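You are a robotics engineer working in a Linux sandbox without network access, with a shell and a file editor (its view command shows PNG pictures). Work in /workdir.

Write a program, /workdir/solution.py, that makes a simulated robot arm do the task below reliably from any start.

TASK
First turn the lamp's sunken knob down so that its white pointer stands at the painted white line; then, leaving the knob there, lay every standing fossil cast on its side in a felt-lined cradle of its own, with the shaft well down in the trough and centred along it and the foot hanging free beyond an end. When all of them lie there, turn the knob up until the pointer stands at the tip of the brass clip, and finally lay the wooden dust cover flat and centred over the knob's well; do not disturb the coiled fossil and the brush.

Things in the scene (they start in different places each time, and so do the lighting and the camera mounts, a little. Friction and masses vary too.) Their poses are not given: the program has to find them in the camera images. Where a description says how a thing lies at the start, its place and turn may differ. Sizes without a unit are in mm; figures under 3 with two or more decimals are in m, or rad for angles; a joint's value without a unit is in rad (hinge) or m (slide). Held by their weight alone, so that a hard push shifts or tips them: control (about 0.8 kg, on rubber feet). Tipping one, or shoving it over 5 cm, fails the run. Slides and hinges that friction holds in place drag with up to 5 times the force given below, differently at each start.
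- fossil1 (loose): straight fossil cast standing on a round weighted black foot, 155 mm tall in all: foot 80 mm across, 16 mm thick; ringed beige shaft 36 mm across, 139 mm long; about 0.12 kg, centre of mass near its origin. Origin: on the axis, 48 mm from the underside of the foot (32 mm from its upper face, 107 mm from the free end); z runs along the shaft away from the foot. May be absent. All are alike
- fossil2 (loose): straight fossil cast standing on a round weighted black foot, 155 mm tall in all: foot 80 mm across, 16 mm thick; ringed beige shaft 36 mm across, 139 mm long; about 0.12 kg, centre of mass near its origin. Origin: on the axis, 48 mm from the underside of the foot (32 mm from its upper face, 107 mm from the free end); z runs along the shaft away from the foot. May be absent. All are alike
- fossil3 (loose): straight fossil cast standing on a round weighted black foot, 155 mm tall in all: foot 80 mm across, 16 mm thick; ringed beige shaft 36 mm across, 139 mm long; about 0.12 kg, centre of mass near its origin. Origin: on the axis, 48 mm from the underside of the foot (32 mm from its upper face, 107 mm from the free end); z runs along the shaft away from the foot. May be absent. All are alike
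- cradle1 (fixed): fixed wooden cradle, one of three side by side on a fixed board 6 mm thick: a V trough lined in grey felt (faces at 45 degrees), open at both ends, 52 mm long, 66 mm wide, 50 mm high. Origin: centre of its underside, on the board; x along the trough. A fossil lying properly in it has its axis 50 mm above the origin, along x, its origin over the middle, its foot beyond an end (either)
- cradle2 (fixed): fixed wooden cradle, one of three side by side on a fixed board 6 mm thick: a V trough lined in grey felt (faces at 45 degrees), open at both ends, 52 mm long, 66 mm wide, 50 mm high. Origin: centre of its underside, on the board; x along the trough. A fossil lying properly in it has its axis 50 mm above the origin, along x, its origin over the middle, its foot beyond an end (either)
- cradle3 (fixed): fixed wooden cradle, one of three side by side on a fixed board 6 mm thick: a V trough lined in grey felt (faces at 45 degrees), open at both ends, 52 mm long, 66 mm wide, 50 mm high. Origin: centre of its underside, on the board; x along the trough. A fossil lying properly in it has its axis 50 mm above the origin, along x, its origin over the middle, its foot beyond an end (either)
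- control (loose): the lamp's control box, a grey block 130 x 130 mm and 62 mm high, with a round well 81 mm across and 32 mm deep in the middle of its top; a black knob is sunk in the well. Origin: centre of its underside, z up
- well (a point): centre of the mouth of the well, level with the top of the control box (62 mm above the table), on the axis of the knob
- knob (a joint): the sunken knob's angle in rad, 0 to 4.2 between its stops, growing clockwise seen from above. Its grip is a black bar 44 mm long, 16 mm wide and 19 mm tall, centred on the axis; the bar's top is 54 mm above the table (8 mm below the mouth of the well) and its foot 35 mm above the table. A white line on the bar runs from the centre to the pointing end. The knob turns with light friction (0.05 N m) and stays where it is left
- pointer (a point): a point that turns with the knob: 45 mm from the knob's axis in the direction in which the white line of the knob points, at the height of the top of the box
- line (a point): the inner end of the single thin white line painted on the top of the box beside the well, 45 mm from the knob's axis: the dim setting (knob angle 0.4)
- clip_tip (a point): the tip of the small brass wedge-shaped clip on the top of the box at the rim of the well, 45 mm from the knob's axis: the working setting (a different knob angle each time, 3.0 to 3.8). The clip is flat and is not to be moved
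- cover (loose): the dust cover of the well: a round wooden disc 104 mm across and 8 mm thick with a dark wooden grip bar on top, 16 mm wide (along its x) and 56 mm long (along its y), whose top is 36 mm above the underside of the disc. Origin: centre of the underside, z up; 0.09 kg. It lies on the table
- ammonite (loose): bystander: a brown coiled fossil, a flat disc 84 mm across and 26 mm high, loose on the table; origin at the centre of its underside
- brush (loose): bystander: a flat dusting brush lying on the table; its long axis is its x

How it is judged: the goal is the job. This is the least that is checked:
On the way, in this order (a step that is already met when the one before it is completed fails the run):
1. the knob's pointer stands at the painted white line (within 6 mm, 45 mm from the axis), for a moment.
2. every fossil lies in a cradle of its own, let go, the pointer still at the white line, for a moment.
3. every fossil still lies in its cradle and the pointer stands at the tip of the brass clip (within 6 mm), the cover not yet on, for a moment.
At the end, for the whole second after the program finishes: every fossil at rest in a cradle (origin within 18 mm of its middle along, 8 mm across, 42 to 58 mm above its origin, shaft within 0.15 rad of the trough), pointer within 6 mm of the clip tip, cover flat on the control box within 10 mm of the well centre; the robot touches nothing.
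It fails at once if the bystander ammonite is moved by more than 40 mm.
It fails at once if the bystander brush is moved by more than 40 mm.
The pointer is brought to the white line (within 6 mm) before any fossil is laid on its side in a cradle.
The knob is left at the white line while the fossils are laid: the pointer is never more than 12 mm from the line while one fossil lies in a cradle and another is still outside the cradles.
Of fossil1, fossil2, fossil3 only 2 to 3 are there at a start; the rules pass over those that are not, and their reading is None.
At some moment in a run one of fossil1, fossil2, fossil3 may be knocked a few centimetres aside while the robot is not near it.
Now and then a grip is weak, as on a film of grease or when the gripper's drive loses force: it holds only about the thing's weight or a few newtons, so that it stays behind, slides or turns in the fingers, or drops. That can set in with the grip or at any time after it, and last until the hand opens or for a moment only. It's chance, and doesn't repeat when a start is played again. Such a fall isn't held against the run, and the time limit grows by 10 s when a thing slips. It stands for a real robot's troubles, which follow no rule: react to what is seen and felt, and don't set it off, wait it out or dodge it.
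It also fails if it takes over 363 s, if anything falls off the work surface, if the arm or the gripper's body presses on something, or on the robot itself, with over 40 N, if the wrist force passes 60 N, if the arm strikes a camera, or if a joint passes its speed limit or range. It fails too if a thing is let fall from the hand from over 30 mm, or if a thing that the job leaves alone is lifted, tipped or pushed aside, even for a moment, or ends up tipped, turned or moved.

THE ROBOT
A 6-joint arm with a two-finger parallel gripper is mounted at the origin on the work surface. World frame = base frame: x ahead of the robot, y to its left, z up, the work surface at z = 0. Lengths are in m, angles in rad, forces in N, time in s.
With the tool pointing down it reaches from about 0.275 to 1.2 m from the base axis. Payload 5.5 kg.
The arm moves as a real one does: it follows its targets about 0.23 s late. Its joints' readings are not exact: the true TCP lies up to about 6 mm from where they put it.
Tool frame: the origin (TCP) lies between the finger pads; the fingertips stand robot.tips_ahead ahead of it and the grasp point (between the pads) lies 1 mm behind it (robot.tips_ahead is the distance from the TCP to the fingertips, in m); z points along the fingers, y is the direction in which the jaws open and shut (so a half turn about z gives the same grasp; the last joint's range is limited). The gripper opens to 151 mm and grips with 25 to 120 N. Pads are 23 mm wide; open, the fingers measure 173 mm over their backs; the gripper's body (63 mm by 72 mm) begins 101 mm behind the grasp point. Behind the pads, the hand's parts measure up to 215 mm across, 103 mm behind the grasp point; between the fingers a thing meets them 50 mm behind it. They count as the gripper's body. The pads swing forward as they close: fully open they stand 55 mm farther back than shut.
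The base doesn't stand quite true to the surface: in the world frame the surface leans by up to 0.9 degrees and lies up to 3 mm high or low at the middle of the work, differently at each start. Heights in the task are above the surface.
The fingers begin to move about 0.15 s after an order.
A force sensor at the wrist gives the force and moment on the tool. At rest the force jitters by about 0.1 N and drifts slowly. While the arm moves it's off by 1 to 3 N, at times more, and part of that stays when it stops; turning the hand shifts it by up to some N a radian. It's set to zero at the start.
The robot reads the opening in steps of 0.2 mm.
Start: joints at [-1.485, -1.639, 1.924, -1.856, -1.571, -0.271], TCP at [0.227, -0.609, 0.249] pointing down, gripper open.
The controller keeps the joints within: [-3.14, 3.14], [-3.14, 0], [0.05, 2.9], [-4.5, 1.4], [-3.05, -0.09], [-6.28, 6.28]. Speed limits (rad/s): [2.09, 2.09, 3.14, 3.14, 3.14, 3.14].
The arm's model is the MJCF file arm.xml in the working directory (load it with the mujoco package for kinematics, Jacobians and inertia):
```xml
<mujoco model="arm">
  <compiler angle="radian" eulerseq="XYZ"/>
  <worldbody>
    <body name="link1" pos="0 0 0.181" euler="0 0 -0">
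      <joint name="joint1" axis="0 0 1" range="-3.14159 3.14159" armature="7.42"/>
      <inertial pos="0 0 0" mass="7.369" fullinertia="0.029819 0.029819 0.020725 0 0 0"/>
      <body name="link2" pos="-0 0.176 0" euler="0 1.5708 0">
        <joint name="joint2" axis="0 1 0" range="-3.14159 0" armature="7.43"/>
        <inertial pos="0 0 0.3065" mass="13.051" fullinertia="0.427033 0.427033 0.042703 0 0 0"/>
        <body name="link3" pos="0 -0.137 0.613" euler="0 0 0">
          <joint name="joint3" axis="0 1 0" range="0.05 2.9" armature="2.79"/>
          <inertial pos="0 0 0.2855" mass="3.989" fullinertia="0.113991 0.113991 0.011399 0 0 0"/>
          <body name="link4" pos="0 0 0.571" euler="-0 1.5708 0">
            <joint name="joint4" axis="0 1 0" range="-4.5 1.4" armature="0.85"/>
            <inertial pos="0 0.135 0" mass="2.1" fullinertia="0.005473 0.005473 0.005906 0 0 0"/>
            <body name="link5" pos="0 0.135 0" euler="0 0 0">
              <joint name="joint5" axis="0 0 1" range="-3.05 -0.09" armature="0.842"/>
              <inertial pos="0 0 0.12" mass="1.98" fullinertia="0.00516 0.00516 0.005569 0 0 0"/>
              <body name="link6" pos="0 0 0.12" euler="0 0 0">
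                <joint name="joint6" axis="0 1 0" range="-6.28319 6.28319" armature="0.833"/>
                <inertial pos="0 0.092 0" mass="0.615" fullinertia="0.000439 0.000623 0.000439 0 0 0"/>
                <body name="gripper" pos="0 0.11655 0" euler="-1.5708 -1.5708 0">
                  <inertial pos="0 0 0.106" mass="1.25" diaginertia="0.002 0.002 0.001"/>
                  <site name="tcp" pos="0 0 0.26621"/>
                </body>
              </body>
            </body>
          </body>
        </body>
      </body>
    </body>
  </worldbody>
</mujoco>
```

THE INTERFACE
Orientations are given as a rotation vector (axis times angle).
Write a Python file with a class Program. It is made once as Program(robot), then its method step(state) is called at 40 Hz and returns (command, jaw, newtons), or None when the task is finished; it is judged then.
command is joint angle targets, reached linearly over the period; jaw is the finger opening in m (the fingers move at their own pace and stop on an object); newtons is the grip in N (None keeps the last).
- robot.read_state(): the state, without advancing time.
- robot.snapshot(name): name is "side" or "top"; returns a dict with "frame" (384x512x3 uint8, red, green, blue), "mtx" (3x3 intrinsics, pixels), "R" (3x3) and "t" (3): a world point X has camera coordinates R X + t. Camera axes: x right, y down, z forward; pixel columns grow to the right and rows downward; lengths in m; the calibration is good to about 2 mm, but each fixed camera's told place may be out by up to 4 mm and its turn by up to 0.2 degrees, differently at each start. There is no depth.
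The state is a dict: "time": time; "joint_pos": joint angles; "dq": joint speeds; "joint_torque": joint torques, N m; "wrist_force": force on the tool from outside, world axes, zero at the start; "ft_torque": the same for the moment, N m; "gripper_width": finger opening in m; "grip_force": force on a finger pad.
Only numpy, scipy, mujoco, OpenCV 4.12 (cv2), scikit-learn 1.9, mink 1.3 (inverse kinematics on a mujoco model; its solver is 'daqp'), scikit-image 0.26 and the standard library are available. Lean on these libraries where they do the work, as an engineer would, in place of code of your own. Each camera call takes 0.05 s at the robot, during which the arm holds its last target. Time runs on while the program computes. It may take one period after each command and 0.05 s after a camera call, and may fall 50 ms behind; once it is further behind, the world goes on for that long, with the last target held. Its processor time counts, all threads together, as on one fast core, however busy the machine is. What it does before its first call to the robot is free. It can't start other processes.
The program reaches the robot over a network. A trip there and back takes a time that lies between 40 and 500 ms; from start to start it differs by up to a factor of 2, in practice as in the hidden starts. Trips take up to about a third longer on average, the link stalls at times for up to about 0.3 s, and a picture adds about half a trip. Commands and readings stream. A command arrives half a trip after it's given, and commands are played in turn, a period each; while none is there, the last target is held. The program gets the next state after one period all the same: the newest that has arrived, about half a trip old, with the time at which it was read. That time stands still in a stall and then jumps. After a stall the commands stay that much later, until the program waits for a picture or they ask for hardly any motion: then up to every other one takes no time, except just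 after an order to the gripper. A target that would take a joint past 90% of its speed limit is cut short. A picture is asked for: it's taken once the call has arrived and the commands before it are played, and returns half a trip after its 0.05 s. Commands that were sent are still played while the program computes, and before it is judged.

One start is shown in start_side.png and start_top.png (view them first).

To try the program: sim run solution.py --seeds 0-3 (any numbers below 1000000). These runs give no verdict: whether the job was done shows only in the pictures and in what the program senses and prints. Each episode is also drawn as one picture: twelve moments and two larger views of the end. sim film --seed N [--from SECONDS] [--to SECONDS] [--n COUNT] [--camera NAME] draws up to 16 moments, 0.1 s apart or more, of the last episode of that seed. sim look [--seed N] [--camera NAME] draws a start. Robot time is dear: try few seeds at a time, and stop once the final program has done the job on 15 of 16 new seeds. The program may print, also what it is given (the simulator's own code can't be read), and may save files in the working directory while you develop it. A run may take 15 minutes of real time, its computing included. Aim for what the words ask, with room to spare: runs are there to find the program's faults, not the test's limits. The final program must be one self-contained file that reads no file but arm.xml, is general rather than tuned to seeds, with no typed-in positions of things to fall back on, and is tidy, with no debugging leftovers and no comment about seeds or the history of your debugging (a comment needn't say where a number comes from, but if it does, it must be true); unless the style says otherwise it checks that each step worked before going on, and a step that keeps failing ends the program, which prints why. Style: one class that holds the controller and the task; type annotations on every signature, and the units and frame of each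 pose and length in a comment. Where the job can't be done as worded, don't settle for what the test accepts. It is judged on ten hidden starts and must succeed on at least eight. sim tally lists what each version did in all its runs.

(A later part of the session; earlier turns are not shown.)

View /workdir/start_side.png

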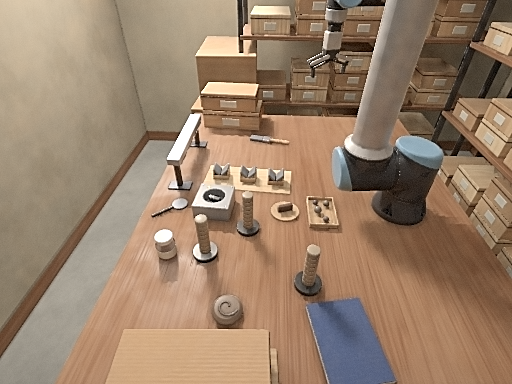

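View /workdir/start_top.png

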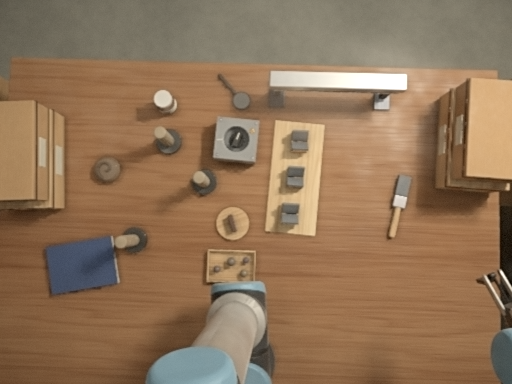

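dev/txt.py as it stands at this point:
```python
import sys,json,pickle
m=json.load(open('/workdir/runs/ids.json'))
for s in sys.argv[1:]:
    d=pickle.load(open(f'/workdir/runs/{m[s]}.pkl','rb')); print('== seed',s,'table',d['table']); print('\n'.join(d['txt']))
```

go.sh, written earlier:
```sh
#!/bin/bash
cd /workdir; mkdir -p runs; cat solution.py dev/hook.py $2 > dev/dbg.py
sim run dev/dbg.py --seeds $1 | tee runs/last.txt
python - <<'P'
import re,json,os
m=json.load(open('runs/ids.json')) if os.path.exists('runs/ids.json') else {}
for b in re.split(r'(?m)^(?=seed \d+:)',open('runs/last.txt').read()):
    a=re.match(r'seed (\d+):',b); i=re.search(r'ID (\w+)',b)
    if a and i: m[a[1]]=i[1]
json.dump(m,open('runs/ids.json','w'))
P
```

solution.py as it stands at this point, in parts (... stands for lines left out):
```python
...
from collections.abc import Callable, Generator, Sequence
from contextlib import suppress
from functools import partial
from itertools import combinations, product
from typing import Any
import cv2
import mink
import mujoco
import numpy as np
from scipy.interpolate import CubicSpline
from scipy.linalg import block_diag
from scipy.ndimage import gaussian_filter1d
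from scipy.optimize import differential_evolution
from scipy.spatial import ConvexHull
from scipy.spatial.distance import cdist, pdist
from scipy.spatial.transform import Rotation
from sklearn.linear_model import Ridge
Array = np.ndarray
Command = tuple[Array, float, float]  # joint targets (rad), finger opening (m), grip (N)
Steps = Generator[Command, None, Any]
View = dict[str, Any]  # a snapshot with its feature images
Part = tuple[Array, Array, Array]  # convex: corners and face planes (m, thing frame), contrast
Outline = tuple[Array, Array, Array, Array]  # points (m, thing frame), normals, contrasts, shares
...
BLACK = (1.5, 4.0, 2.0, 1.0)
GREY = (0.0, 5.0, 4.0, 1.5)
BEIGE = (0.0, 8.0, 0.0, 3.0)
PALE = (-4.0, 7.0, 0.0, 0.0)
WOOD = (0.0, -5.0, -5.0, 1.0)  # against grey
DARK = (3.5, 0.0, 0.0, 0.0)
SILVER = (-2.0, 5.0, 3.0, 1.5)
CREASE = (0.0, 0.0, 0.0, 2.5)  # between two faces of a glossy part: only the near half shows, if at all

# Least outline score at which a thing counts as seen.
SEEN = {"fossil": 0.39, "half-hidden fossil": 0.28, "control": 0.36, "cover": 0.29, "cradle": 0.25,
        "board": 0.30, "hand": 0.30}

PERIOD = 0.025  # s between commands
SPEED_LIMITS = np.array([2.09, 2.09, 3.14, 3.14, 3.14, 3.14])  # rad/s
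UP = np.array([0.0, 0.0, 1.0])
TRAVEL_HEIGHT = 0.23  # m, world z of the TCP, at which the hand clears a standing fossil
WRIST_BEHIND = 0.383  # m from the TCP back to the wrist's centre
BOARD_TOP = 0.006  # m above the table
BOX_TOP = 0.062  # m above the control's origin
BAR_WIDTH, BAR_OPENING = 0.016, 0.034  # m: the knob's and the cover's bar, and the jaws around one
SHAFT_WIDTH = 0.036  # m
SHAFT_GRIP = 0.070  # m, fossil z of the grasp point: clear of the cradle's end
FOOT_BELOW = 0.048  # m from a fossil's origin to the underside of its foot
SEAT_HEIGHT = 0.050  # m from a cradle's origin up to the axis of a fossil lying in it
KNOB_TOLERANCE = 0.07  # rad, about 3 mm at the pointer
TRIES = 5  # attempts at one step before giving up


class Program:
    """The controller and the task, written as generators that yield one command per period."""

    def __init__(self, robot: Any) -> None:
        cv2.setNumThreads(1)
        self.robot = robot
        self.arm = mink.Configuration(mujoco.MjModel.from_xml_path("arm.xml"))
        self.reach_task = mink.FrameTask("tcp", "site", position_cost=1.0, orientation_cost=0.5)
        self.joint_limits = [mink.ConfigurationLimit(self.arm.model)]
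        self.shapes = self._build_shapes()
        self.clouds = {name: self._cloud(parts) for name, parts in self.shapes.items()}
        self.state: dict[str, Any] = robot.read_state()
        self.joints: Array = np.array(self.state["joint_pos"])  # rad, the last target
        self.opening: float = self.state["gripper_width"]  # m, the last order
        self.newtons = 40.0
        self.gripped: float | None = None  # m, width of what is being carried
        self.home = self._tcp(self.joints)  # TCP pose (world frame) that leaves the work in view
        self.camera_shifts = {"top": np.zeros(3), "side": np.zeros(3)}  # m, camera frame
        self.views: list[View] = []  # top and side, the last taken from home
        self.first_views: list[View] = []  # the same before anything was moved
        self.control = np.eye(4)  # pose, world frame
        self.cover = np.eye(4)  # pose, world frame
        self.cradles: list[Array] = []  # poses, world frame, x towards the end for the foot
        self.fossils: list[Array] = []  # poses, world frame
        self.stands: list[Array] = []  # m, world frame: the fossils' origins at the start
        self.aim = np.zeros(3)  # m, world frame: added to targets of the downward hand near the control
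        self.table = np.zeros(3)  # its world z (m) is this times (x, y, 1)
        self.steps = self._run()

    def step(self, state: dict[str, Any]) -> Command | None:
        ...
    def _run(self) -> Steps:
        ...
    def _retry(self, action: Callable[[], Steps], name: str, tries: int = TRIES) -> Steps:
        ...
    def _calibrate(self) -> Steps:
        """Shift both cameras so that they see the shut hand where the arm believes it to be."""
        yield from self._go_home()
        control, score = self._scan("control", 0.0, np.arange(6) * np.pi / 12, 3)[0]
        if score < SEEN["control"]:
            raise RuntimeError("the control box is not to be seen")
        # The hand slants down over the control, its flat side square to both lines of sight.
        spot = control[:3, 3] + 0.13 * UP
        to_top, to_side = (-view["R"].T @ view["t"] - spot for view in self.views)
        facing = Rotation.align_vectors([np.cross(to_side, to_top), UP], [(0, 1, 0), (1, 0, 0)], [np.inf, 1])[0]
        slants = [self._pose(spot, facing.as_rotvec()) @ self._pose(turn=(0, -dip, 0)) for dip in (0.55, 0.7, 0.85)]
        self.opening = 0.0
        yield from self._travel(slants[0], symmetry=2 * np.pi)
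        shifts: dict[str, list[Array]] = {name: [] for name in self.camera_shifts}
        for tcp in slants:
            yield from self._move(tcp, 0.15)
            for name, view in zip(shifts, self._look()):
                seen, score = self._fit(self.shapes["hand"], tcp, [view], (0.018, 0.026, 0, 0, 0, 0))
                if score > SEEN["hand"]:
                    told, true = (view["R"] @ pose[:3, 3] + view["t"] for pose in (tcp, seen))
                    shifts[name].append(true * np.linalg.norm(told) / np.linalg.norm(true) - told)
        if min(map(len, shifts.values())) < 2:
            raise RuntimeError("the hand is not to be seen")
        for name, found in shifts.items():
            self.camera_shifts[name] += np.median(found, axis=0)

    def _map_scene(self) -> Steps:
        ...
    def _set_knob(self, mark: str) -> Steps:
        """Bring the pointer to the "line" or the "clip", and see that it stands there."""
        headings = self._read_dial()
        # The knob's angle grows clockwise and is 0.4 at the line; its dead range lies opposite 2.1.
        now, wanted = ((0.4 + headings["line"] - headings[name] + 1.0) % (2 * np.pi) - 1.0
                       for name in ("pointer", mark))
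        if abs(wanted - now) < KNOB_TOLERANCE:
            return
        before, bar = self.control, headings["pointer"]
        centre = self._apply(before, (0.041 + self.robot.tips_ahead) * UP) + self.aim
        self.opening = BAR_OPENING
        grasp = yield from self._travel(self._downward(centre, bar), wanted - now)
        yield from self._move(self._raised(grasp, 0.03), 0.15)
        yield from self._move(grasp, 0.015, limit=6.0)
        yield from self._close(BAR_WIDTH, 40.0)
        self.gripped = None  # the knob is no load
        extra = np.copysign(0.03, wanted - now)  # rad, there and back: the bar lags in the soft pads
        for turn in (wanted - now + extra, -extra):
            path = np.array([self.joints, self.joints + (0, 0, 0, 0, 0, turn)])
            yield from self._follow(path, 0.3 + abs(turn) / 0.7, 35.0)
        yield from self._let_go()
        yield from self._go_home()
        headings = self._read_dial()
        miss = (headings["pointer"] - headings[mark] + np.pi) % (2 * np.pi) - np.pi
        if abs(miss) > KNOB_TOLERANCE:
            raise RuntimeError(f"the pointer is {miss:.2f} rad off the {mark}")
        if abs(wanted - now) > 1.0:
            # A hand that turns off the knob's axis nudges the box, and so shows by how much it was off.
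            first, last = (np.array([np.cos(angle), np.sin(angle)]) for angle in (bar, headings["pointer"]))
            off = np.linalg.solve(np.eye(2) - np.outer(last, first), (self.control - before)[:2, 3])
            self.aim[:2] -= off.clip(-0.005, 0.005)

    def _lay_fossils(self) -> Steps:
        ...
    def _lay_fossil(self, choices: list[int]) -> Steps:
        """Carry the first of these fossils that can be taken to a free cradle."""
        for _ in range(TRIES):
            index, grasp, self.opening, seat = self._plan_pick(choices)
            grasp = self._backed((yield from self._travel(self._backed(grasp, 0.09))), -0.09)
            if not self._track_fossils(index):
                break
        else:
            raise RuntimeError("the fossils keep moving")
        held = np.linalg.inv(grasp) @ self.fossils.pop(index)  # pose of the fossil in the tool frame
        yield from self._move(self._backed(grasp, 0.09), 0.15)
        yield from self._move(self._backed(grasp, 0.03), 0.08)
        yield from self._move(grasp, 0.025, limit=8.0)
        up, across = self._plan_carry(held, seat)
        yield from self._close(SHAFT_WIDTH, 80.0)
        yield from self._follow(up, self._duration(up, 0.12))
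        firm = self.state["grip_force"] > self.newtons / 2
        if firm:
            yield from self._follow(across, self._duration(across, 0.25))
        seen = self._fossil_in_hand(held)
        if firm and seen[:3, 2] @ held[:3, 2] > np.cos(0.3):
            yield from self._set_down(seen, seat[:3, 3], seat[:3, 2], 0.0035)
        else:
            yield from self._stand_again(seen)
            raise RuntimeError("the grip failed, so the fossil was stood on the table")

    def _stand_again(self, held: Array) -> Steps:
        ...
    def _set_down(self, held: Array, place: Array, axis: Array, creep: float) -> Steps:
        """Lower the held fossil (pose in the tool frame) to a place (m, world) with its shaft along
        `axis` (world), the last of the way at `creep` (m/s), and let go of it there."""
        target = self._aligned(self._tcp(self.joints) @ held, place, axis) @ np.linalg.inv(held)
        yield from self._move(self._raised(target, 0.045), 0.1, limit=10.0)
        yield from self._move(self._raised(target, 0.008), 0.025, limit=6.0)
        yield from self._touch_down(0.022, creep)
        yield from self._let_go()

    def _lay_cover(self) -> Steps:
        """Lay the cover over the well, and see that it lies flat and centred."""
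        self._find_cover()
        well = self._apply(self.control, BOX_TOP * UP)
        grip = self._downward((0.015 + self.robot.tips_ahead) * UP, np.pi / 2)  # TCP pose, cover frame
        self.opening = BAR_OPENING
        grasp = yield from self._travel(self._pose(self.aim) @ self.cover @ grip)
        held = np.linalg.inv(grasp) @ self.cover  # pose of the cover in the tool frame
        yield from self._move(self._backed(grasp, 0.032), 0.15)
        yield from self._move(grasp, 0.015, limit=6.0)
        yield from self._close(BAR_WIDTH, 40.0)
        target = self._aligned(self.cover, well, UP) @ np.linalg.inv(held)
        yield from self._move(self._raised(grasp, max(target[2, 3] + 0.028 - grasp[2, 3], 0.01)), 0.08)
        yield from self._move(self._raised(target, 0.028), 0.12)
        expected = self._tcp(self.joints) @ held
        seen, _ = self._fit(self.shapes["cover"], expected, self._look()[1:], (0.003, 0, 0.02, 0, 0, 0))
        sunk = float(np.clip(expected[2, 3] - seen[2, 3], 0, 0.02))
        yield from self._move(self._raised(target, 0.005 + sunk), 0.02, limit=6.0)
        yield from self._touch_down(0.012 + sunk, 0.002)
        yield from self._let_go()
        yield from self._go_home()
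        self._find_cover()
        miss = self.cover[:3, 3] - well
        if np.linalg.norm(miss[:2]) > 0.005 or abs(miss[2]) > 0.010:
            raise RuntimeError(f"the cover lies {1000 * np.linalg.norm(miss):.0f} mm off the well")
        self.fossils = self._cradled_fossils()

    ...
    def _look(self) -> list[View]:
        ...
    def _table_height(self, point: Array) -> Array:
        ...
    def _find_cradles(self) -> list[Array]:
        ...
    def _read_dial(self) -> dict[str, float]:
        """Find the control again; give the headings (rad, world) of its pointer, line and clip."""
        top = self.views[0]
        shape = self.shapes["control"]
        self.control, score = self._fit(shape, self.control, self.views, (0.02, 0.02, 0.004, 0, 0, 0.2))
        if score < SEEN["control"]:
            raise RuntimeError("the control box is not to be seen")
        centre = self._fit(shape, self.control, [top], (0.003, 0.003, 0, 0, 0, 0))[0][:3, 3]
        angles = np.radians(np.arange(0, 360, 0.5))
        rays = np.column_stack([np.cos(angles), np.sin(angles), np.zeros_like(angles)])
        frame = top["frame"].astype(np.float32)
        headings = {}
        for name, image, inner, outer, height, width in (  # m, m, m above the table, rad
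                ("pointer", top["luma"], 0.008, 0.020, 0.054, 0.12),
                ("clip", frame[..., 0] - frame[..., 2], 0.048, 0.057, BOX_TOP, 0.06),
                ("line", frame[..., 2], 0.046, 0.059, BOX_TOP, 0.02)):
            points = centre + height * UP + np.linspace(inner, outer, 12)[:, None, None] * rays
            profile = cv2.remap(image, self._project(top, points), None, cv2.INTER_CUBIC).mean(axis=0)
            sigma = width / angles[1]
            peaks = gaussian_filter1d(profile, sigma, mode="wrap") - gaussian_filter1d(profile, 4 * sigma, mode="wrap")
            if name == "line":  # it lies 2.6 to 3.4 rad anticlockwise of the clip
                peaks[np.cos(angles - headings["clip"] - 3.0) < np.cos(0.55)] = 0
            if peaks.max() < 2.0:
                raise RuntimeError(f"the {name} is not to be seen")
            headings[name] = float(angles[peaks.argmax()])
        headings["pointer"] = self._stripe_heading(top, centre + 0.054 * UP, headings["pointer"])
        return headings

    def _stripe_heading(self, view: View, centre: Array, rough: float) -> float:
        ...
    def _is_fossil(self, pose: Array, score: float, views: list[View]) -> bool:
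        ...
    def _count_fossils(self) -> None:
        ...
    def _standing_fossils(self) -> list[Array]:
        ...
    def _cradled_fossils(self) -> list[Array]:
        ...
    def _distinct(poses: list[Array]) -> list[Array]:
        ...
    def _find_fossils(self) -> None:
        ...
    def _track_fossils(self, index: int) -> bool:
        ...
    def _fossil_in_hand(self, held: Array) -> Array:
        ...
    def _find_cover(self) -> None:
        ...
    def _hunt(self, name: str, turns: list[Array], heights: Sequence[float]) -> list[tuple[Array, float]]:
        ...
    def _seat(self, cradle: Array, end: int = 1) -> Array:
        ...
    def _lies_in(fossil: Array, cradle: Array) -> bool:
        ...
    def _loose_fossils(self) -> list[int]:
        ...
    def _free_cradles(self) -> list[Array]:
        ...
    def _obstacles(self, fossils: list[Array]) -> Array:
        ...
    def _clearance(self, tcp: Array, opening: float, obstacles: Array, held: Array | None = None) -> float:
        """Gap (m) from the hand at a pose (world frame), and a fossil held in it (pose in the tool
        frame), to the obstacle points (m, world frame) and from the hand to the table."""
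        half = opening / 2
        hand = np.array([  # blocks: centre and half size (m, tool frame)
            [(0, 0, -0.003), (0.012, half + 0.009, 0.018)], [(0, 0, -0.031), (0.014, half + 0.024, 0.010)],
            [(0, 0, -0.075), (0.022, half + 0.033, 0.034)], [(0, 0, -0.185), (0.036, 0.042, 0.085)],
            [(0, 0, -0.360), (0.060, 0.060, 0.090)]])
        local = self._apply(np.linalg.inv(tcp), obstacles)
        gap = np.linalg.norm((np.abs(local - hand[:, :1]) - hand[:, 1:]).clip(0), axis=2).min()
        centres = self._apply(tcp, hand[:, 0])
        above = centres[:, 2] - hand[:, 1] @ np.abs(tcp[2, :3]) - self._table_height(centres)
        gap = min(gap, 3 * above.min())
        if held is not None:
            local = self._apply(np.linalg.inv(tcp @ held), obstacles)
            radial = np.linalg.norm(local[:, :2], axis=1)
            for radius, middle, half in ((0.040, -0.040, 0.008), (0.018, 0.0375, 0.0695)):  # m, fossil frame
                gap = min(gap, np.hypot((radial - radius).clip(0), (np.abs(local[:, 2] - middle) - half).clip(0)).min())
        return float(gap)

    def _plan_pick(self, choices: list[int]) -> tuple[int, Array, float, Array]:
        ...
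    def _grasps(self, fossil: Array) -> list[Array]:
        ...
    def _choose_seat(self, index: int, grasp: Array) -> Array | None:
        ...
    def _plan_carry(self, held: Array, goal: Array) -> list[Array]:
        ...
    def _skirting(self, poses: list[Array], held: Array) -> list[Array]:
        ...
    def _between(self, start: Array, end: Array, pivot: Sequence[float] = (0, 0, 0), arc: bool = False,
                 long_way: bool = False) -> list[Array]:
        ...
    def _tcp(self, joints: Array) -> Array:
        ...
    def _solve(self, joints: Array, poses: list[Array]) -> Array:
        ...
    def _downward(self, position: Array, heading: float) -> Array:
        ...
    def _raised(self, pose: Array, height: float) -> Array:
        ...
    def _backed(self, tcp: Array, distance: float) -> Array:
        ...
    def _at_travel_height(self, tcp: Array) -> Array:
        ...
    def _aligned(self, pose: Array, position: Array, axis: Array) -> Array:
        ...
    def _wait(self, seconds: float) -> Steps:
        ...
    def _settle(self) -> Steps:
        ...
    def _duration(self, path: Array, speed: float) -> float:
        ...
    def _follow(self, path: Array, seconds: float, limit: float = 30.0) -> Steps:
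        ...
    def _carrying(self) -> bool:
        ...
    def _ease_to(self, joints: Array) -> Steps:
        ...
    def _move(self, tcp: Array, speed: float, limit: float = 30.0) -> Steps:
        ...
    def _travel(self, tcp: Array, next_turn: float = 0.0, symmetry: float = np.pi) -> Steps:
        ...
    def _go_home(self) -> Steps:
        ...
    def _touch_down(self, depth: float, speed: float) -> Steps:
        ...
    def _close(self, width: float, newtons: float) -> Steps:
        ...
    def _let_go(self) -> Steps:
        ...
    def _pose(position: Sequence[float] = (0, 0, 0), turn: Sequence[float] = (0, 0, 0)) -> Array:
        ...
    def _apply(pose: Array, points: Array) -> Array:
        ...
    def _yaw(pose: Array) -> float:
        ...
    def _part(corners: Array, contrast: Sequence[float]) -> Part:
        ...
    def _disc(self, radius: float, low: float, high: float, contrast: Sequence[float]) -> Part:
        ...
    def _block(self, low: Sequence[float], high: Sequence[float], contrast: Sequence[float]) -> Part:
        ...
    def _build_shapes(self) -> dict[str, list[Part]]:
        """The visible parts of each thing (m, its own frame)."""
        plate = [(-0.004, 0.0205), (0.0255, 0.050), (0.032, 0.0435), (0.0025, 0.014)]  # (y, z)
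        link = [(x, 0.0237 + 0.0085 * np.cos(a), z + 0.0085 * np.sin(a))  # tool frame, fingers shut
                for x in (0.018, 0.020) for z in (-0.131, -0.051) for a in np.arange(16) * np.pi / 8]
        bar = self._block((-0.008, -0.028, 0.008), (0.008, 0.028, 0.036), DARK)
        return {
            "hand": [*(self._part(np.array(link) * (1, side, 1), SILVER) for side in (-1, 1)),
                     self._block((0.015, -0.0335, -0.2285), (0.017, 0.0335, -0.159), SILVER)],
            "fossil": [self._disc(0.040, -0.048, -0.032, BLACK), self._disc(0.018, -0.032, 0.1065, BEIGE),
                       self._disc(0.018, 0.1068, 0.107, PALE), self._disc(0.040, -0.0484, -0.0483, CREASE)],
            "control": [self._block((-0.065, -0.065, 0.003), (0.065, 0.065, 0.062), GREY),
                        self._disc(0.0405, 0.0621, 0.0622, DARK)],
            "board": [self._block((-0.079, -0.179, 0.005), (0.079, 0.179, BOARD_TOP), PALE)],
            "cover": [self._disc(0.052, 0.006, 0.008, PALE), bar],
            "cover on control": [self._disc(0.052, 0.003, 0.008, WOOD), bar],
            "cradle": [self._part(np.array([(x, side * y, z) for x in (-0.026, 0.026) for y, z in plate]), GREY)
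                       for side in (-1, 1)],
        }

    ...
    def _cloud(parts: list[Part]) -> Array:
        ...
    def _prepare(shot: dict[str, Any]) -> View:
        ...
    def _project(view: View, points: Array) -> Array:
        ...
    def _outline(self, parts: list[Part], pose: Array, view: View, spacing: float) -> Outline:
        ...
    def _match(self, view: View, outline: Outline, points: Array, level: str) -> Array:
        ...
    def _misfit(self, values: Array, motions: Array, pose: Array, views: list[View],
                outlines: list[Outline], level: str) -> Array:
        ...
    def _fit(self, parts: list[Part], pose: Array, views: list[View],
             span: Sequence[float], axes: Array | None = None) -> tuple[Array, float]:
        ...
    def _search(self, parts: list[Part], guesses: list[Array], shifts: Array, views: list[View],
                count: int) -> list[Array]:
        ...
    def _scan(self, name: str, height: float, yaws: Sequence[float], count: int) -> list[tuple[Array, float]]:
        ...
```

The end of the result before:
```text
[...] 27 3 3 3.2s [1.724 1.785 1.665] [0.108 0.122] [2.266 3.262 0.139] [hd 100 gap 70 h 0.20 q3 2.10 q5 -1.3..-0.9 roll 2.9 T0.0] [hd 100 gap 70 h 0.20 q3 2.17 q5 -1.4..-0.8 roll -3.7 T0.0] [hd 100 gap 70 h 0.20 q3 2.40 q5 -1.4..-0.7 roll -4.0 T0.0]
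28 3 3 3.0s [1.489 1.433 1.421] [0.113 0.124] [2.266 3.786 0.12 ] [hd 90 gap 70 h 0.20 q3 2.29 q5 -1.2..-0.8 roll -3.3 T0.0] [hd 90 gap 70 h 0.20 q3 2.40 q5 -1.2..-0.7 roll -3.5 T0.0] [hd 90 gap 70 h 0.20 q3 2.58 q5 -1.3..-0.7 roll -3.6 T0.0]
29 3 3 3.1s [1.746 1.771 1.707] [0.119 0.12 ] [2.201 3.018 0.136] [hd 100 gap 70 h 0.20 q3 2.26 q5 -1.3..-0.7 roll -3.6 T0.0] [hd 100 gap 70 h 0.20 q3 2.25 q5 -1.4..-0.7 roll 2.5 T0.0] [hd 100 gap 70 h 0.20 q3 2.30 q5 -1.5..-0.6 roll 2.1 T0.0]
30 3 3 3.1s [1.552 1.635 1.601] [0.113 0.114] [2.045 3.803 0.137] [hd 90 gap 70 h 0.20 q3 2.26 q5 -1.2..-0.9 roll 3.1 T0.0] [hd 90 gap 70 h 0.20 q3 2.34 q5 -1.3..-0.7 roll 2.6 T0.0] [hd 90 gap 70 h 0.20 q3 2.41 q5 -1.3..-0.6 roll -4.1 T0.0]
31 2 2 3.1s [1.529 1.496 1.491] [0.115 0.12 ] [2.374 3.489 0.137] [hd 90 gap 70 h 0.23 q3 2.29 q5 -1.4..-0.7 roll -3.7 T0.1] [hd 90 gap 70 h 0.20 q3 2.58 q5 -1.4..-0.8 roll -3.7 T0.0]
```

```bash
cd /workdir && python - <<'P'
s=open('solution.py').read()
s=s.replace('''        yield from self._close(BAR_WIDTH, 40.0)
        self.gripped = None  # the knob''','''        yield from self._close(BAR_WIDTH, 55.0)
        self.gripped = None  # the knob''')
open('solution.py','w').write(s)
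P
dev/go.sh 100,102,104 ; python dev/txt.py 100 102 104 | grep -E "seed|dial|touch|cover \[|IN |_hunt|in_hand|closed"
```

```text
seed 100: ran (169.02 s, 11.68 s of it while the program computed)
  peaks (forces smoothed over 0.04 s; joint_speed as a share of its limit): {'wrist_N': 22.62, 'joint_speed': 0.5}
  printed:
    ID e9bd78
    Done.
seed 102: ran (163.67 s, 11.29 s of it while the program computed)
  peaks (forces smoothed over 0.04 s; joint_speed as a share of its limit): {'wrist_N': 28.09, 'joint_speed': 0.5}
  printed:
    ID 24ddd3
    Done.
seed 104: ran (199.12 s, 12.92 s of it while the program computed)
  peaks (forces smoothed over 0.04 s; joint_speed as a share of its limit): {'wrist_N': 22.88, 'joint_speed': 0.51}
  printed:
    ID 4a530c
    Done.
seed 100 drawn, picture: /workdir/pics/film_68_100.png
seed 102 drawn, picture: /workdir/pics/film_68_102.png
seed 104 drawn, picture: /workdir/pics/film_68_104.png
3 run
== seed 100 table [-0.00536913 -0.00647249  0.00109772]
15.0 dial {'pointer': 5.949, 'clip': 4.791, 'line': 1.518} [654.2 141.3  -4.4] 1.41
27.6 closed 12.0 mm 55 N dF [-7.8 -0.5 14.3]
42.2 dial {'pointer': 1.537, 'clip': 4.791, 'line': 1.553} [656.2 139.4  -3.4] 1.412
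54.5 closed 32.5 mm 81 N dF [-1.2 -1.4  8.9]
59.9 look 7 _fossil_in_hand
59.9   fit _fossil_in_hand [ 0.489 -0.295  0.198] d [-0.1 -0.7 -4.2] dz [-0.001  0.003 -0.083] sc 0.43
59.9   fit _fossil_in_hand [ 0.49  -0.305  0.195] d [-2.1  1.3  1.9] dz [ 0.001 -0.004 -0.064] sc 0.42
67.0 touch after 5.2 mm, peak 2.3 end 2.3
75.7 fossil [ 0.493 -0.303  0.053] [ 0.225 -0.974  0.001] IN [-4.7 -1.1 45.9] [-1.     0.03   0.001]
87.9 closed 32.5 mm 81 N dF [-1.2 -1.2  7.7]
93.9 look 10 _fossil_in_hand
93.9   fit _fossil_in_hand [ 0.37  -0.31   0.201] d [-0.7 -3.5 -1.7] dz [-0.     0.001 -0.04 ] sc 0.45
93.9   fit _fossil_in_hand [ 0.37  -0.31   0.201] d [-2.1  1.4  2.3] dz [-0.     0.001 -0.037] sc 0.45
100.9 touch after 4.8 mm, peak 2.3 end 2.3
109.6 fossil [ 0.372 -0.313  0.055] [ 0.234 -0.972 -0.016] IN [-3.1  1.5 48.2] [-0.999  0.032 -0.016]
109.6 fossil [ 0.493 -0.303  0.053] [ 0.223 -0.975 -0.   ] IN [-4.7 -1.  46.3] [-0.999  0.032 -0.   ]
109.6 dial {'pointer': 1.543, 'clip': 4.791, 'line': 1.562} [656.6 139.7  -4.9] 1.413
109.6 dial {'pointer': 1.535, 'clip': 4.791, 'line': 1.553} [656.3 139.8  -4.1] 1.425
120.0 closed 11.8 mm 55 N dF [-8.7 -0.2 15.2]
136.3 dial {'pointer': 4.805, 'clip': 4.8, 'line': 1.553} [656.7 140.   -4.7] 1.426
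136.3 cover [-227.5 -206.6    4.5] [0. 0. 1.]
146.2 closed 13.7 mm 40 N dF [-1.2  1.2  9.1]
151.6   fit _lay_cover [0.656 0.14  0.077] d [-1.   0.  -7.9] dz [0. 0. 0.] sc 0.30
158.7 touch after 8.9 mm, peak 2.4 end 2.4
165.7   fit _find_cover [0.658 0.142 0.054] d [ 1.   2.3 -2.9] dz [ 0.  0. -0.] sc 0.43
165.7 cover [ 1.   2.3 59.1] [0. 0. 1.]
== seed 102 table [-0.00846249 -0.00038934  0.00041836]
15.0 dial {'pointer': 0.329, 'clip': 5.585, 'line': 2.051} [646.2  25.6  -7. ] 0.332
27.7 closed 12.3 mm 55 N dF [-8.9  3.8 16.2]
42.0 dial {'pointer': 2.066, 'clip': 5.603, 'line': 2.033} [649.2  23.9  -6.8] 0.325
53.9 closed 32.7 mm 80 N dF [-0.5 -2.9 11. ]
59.5 look 7 _fossil_in_hand
59.5   fit _fossil_in_hand [ 0.452 -0.302  0.194] d [-0.5 -1.2 -8.8] dz [-0.     0.002 -0.064] sc 0.46
59.5   fit _fossil_in_hand [ 0.452 -0.311  0.199] d [-2.2  0.8  4.3] dz [ 0.002 -0.007 -0.042] sc 0.48
66.9 touch after 6.1 mm, peak 2.3 end 2.3
75.5 fossil [ 0.454 -0.305  0.051] [ 0.21  -0.978  0.005] IN [-0.4 -1.2 47.7] [-1.     0.     0.005]
87.5 closed 32.7 mm 80 N dF [-0.8 -2.1  9.9]
93.0 look 10 _fossil_in_hand
93.0   fit _fossil_in_hand [ 0.337 -0.321  0.196] d [-3.4  1.5 -6.9] dz [-0.001  0.005 -0.098] sc 0.42
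93.0   fit _fossil_in_hand [ 0.341 -0.333  0.198] d [-1.5 -2.6  1.7] dz [-0.002  0.007  0.054] sc 0.46
101.0 touch after 7.0 mm, peak 2.4 end 2.4
110.0 fossil [ 0.455 -0.303  0.051] [ 0.188 -0.982 -0.005] IN [ 1.  -1.8 48.2] [-1.     0.023 -0.005]
110.0 fossil [ 0.341 -0.33   0.048] [ 0.199 -0.98   0.033] IN [-3.6  0.5 45.5] [-0.999  0.041  0.033]
110.0 dial {'pointer': 2.064, 'clip': 5.603, 'line': 2.033} [649.1  24.1  -7.1] 0.321
110.0 dial {'pointer': 2.058, 'clip': 5.603, 'line': 2.033} [649.3  23.5  -7.5] 0.316
120.2 closed 12.3 mm 55 N dF [-10.1   0.1  16.6]
134.6 dial {'pointer': 5.596, 'clip': 5.603, 'line': 2.051} [649.8  24.3  -6.8] 0.323
134.6 cover [-180.  -104.2    2.7] [0. 0. 1.]
144.6 closed 13.8 mm 38 N dF [-0.7  0.2  7.7]
149.2   fit _lay_cover [0.648 0.024 0.081] d [-1.7  0.  -2.1] dz [0. 0. 0.] sc 0.40
153.6 touch after 2.3 mm, peak 2.7 end 2.7
160.3   fit _find_cover [0.651 0.025 0.052] d [ 1.  -3.9 -3.4] dz [0. 0. 0.] sc 0.43
160.3 cover [ 1.   1.1 58.6] [0. 0. 1.]
== seed 104 table [-0.00820701 -0.00468915  0.00089338]
15.0 dial {'pointer': -0.03, 'clip': 5.192, 'line': 1.562} [630.6  13.6  -6.7] 1.436
27.6 closed 12.3 mm 55 N dF [-7.   5.3 15.9]
41.6 dial {'pointer': 1.569, 'clip': 5.219, 'line': 1.536} [633.1   9.4  -6.9] 1.432
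53.8 closed 32.5 mm 80 N dF [-1.8 -1.2 11.7]
59.5 look 7 _fossil_in_hand
59.5   fit _fossil_in_hand [ 0.63  -0.28   0.199] d [ 0.4  4.3 -3.2] dz [0.    0.    0.016] sc 0.54
59.5   fit _fossil_in_hand [ 0.632 -0.288  0.205] d [ 2.2 -0.7  5.5] dz [0.    0.016 0.106] sc 0.53
67.3 touch after 6.8 mm, peak 2.8 end 2.8
76.5 fossil [ 0.629 -0.29   0.05 ] [-0.047 -0.999  0.024] IN [-2.1  0.8 45.9] [-1.     0.019  0.024]
88.5 closed 32.7 mm 80 N dF [-1.4 -1.9 11.9]
94.3 look 10 _fossil_in_hand
94.3   fit _fossil_in_hand [ 0.519 -0.292  0.204] d [-0.6 -5.3  1.7] dz [0.002 0.012 0.158] sc 0.55
94.3   fit _fossil_in_hand [ 0.519 -0.293  0.205] d [0.3 1.2 1.3] dz [0.001 0.009 0.07 ] sc 0.54
101.7 touch after 5.6 mm, peak 2.3 end 2.3
109.3 fossil [ 0.629 -0.291  0.05 ] [-0.047 -0.998  0.03 ] IN [-3.   0.7 45.3] [-0.999  0.019  0.03 ]
109.3 fossil [ 0.521 -0.296  0.05 ] [-0.033 -0.998  0.045] IN [-4.2 -3.2 45.4] [-0.994 -0.101  0.045]
121.4 closed 32.7 mm 80 N dF [-1.5 -0.7  7.7]
126.8 look 13 _fossil_in_hand
126.8   fit _fossil_in_hand [ 0.404 -0.27   0.201] d [-1.4 -9.  -1.7] dz [0.    0.001 0.046] sc 0.56
126.8   fit _fossil_in_hand [ 0.404 -0.256  0.206] d [-1.9 -1.   2.6] dz [-0.001 -0.005  0.124] sc 0.53
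134.8 touch after 7.5 mm, peak 2.4 end 2.4
143.6 fossil [ 0.628 -0.291  0.05 ] [-0.039 -0.999  0.033] IN [-2.7  1.3 45.5] [-0.999  0.011  0.033]
143.6 fossil [ 0.519 -0.296  0.05 ] [-0.048 -0.998  0.036] IN [-4.4 -1.1 45.2] [-0.996 -0.086  0.036]
143.6 fossil [ 0.404 -0.268  0.047] [-0.112 -0.99  -0.083] IN [-2.8 -0.2 43.1] [-0.996 -0.027 -0.083]
143.6 dial {'pointer': 1.598, 'clip': 5.21, 'line': 1.553} [633.5   9.6  -6.8] 1.428
143.6 dial {'pointer': 1.581, 'clip': 5.21, 'line': 1.545} [633.8   9.7  -6.9] 1.433
153.9 closed 12.3 mm 55 N dF [-9.6  1.  16.3]
169.3 dial {'pointer': 5.21, 'clip': 5.201, 'line': 1.571} [633.8  10.5  -7.6] 1.447
169.3 cover [-170.7  -60.9    3.6] [0. 0. 1.]
179.6 closed 13.8 mm 40 N dF [-1.   0.4  8.2]
184.0   fit _lay_cover [0.635 0.01  0.079] d [ 0.7  0.  -2.9] dz [0. 0. 0.] sc 0.47
189.0 touch after 4.0 mm, peak 2.7 end 2.7
195.8   fit _find_cover [0.635 0.013 0.053] d [ 1.1 -2.6 -1.5] dz [0. 0. 0.] sc 0.47
195.8 cover [ 1.1  2.4 60.5] [0. 0. 1.]
```

View /workdir/pics/film_68_104.png

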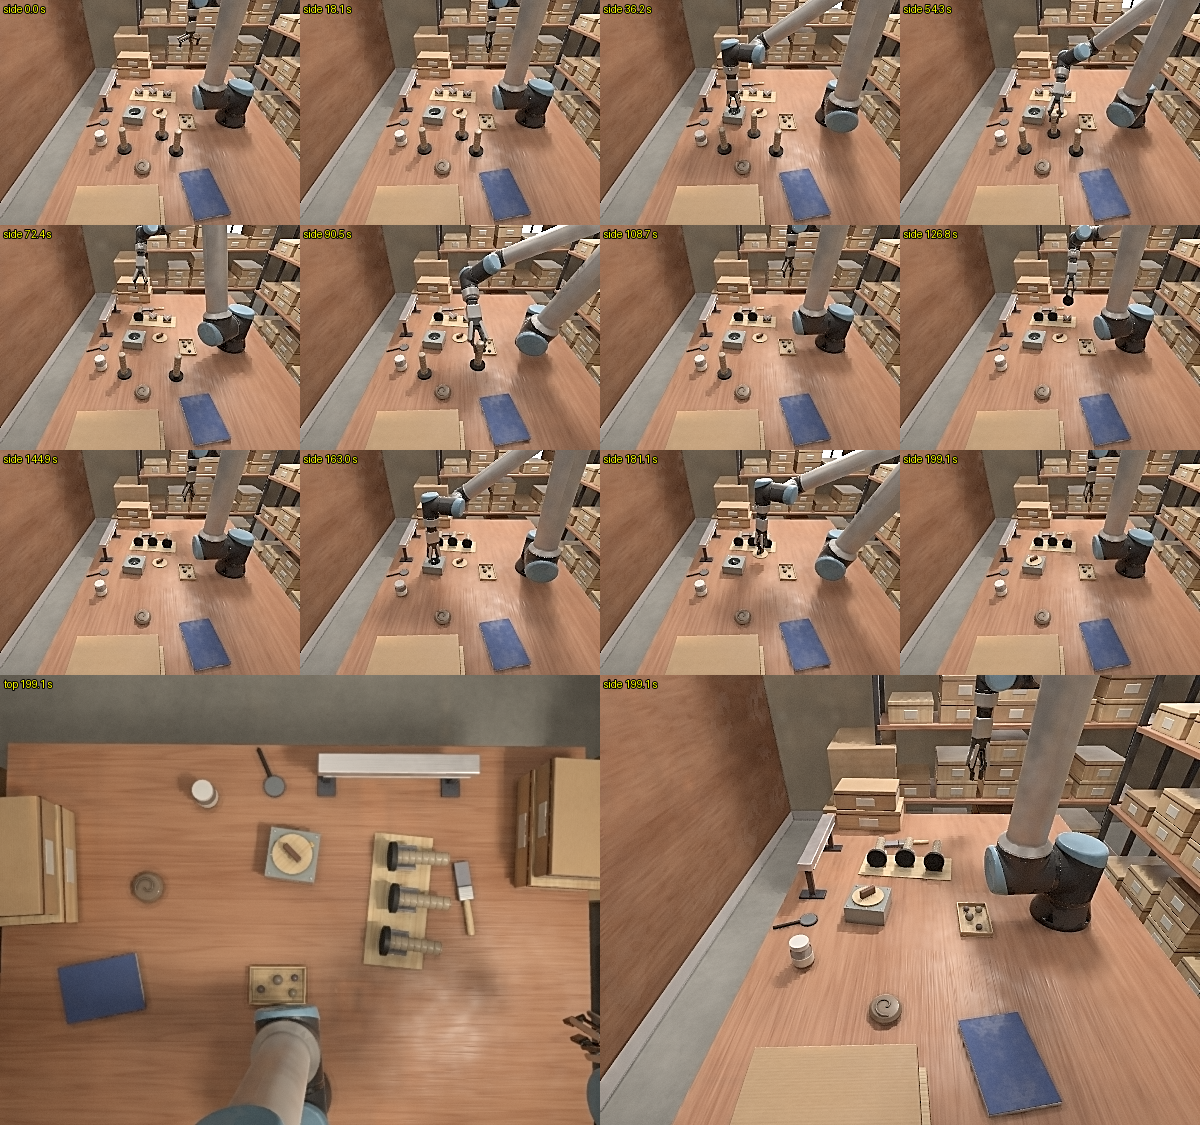

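```bash
cd /workdir && python - <<'P'
import ast,re
src=open('solution.py').read(); t=ast.parse(src)
names=[n.id for n in ast.walk(t) if isinstance(n,ast.Name)]+[n.attr for n in ast.walk(t) if isinstance(n,ast.Attribute)]
for n in ast.walk(t):
    if isinstance(n,(ast.Import,ast.ImportFrom)):
        for a in n.names:
            if (a.asname or a.name) not in names: print('unused import',a.name)
    if isinstance(n,ast.FunctionDef):
        if n.returns is None or any(a.annotation is None and a.arg!='self' for a in n.args.args): print('annot',n.name)
        if n.name not in names and n.name not in('__init__','step'): print('unused fn',n.name)
        if not ast.get_docstring(n): print('nodoc',n.name)
        for a in n.args.args:
            if a.arg!='self' and not any(isinstance(x,ast.Name) and x.id==a.arg for x in ast.walk(n)): print('unused arg',n.name,a.arg)
    if isinstance(n,ast.Lambda): print('lambda',n.lineno)
for n in t.body:
    if isinstance(n,ast.Assign):
        for x in ast.walk(n.targets[0]):
            if isinstance(x,ast.Name) and names.count(x.id)<2: print('unused const',x.id)
for i,l in enumerate(src.split('\n'),1):
    if len(l)>118: print(i,len(l))
print(len(src.split('\n')))
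P
grep -n -i -E "seed|debug|todo|print" solution.py
```

```text
nodoc __init__
342 119
539 120
1004
115:            print("Done.")
117:            print(f"Stopped: {error}")
126:                print(f"{self.state['time']:.0f} s, {name}: {error}")
```

```bash
cd /workdir && python - <<'P'
s=open('solution.py').read()
def r(a,b):
    global s
    assert s.count(a)==1,a
    s=s.replace(a,b)
r('''            peaks = gaussian_filter1d(profile, sigma, mode="wrap") - gaussian_filter1d(profile, 4 * sigma, mode="wrap")
''','''            narrow, broad = (gaussian_filter1d(profile, scale * sigma, mode="wrap") for scale in (1, 4))
            peaks = narrow - broad
''')
r('''                gap = min(gap, np.hypot((radial - radius).clip(0), (np.abs(local[:, 2] - middle) - half).clip(0)).min())
''','''                beyond = np.abs(local[:, 2] - middle) - half
                gap = min(gap, np.hypot((radial - radius).clip(0), beyond.clip(0)).min())
''')
r('''    def __init__(self, robot: Any) -> None:
''','''    def __init__(self, robot: Any) -> None:
        """Load the arm's model and build the shapes; nothing moves yet."""
''')
r('''        spot = control[:3, 3] + 0.13 * UP
''','''        spot = control[:3, 3] + 0.13 * UP  # m, world frame
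''')
r('''        centre = self._apply(before, (0.041 + self.robot.tips_ahead) * UP) + self.aim
''','''        centre = self._apply(before, (0.041 + self.robot.tips_ahead) * UP) + self.aim  # TCP, m, world frame
''')
r('''        firm = self.state["grip_force"] > self.newtons / 2
''','''        firm = self.state["grip_force"] > self.newtons / 2  # a failing grip is not carried any farther
''')
r('''        well = self._apply(self.control, BOX_TOP * UP)
''','''        well = self._apply(self.control, BOX_TOP * UP)  # m, world frame
''')
r('''        target = self._aligned(self.cover, well, UP) @ np.linalg.inv(held)
''','''        target = self._aligned(self.cover, well, UP) @ np.linalg.inv(held)  # TCP pose, world frame
''')
r('''        sunk = float(np.clip(expected[2, 3] - seen[2, 3], 0, 0.02))
''','''        sunk = float(np.clip(expected[2, 3] - seen[2, 3], 0, 0.02))  # m that it has slid down in the pads
''')
r('''        target = self._aligned(self._tcp(self.joints) @ held, place, axis) @ np.linalg.inv(held)
''','''        fossil = self._aligned(self._tcp(self.joints) @ held, place, axis)  # pose, world frame
        target = fossil @ np.linalg.inv(held)  # TCP pose, world frame
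''')
r('''        plate = [(-0.004, 0.0205), (0.0255, 0.050), (0.032, 0.0435), (0.0025, 0.014)]  # (y, z)
''','''        plate = [(-0.004, 0.0205), (0.0255, 0.050), (0.032, 0.0435), (0.0025, 0.014)]  # (y, z) of a trough face
''')
r('''        self.newtons = 40.0
''','''        self.newtons = 40.0  # N, the last order
''')
r('''CREASE = (0.0, 0.0, 0.0, 2.5)  # between two faces of a glossy part: only the near half shows, if at all''','''CREASE = (0.0, 0.0, 0.0, 2.5)  # between two faces of a glossy part: only the near half shows, if at all''')
open('solution.py','w').write(s)
P
python -c "import solution" && sim run solution.py --seeds 200-203
```

```text
seed 200: ran (164.75 s, 11.38 s of it while the program computed)
  peaks (forces smoothed over 0.04 s; joint_speed as a share of its limit): {'wrist_N': 32.66, 'joint_speed': 0.51}
  printed:
    Done.
seed 201: ran (162.73 s, 11.01 s of it while the program computed)
  peaks (forces smoothed over 0.04 s; joint_speed as a share of its limit): {'wrist_N': 28.06, 'joint_speed': 0.51}
  printed:
    Done.
seed 202: ran (187.8 s, 12.28 s of it while the program computed)
  peaks (forces smoothed over 0.04 s; joint_speed as a share of its limit): {'wrist_N': 27.51, 'joint_speed': 0.5}
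  printed:
    88 s, laying the fossils: the fingers closed to 34 mm with 38 N
    Done.
seed 203: ran (183.1 s, 12.07 s of it while the program computed)
  peaks (forces smoothed over 0.04 s; joint_speed as a share of its limit): {'wrist_N': 30.11, 'joint_speed': 0.49}
  printed:
    84 s, laying the fossils: the fingers closed to 35 mm with 20 N
    Done.
seed 200 drawn, picture: /workdir/pics/film_72_200.png
seed 201 drawn, picture: /workdir/pics/film_72_201.png
seed 202 drawn, picture: /workdir/pics/film_72_202.png
seed 203 drawn, picture: /workdir/pics/film_72_203.png
4 run
```

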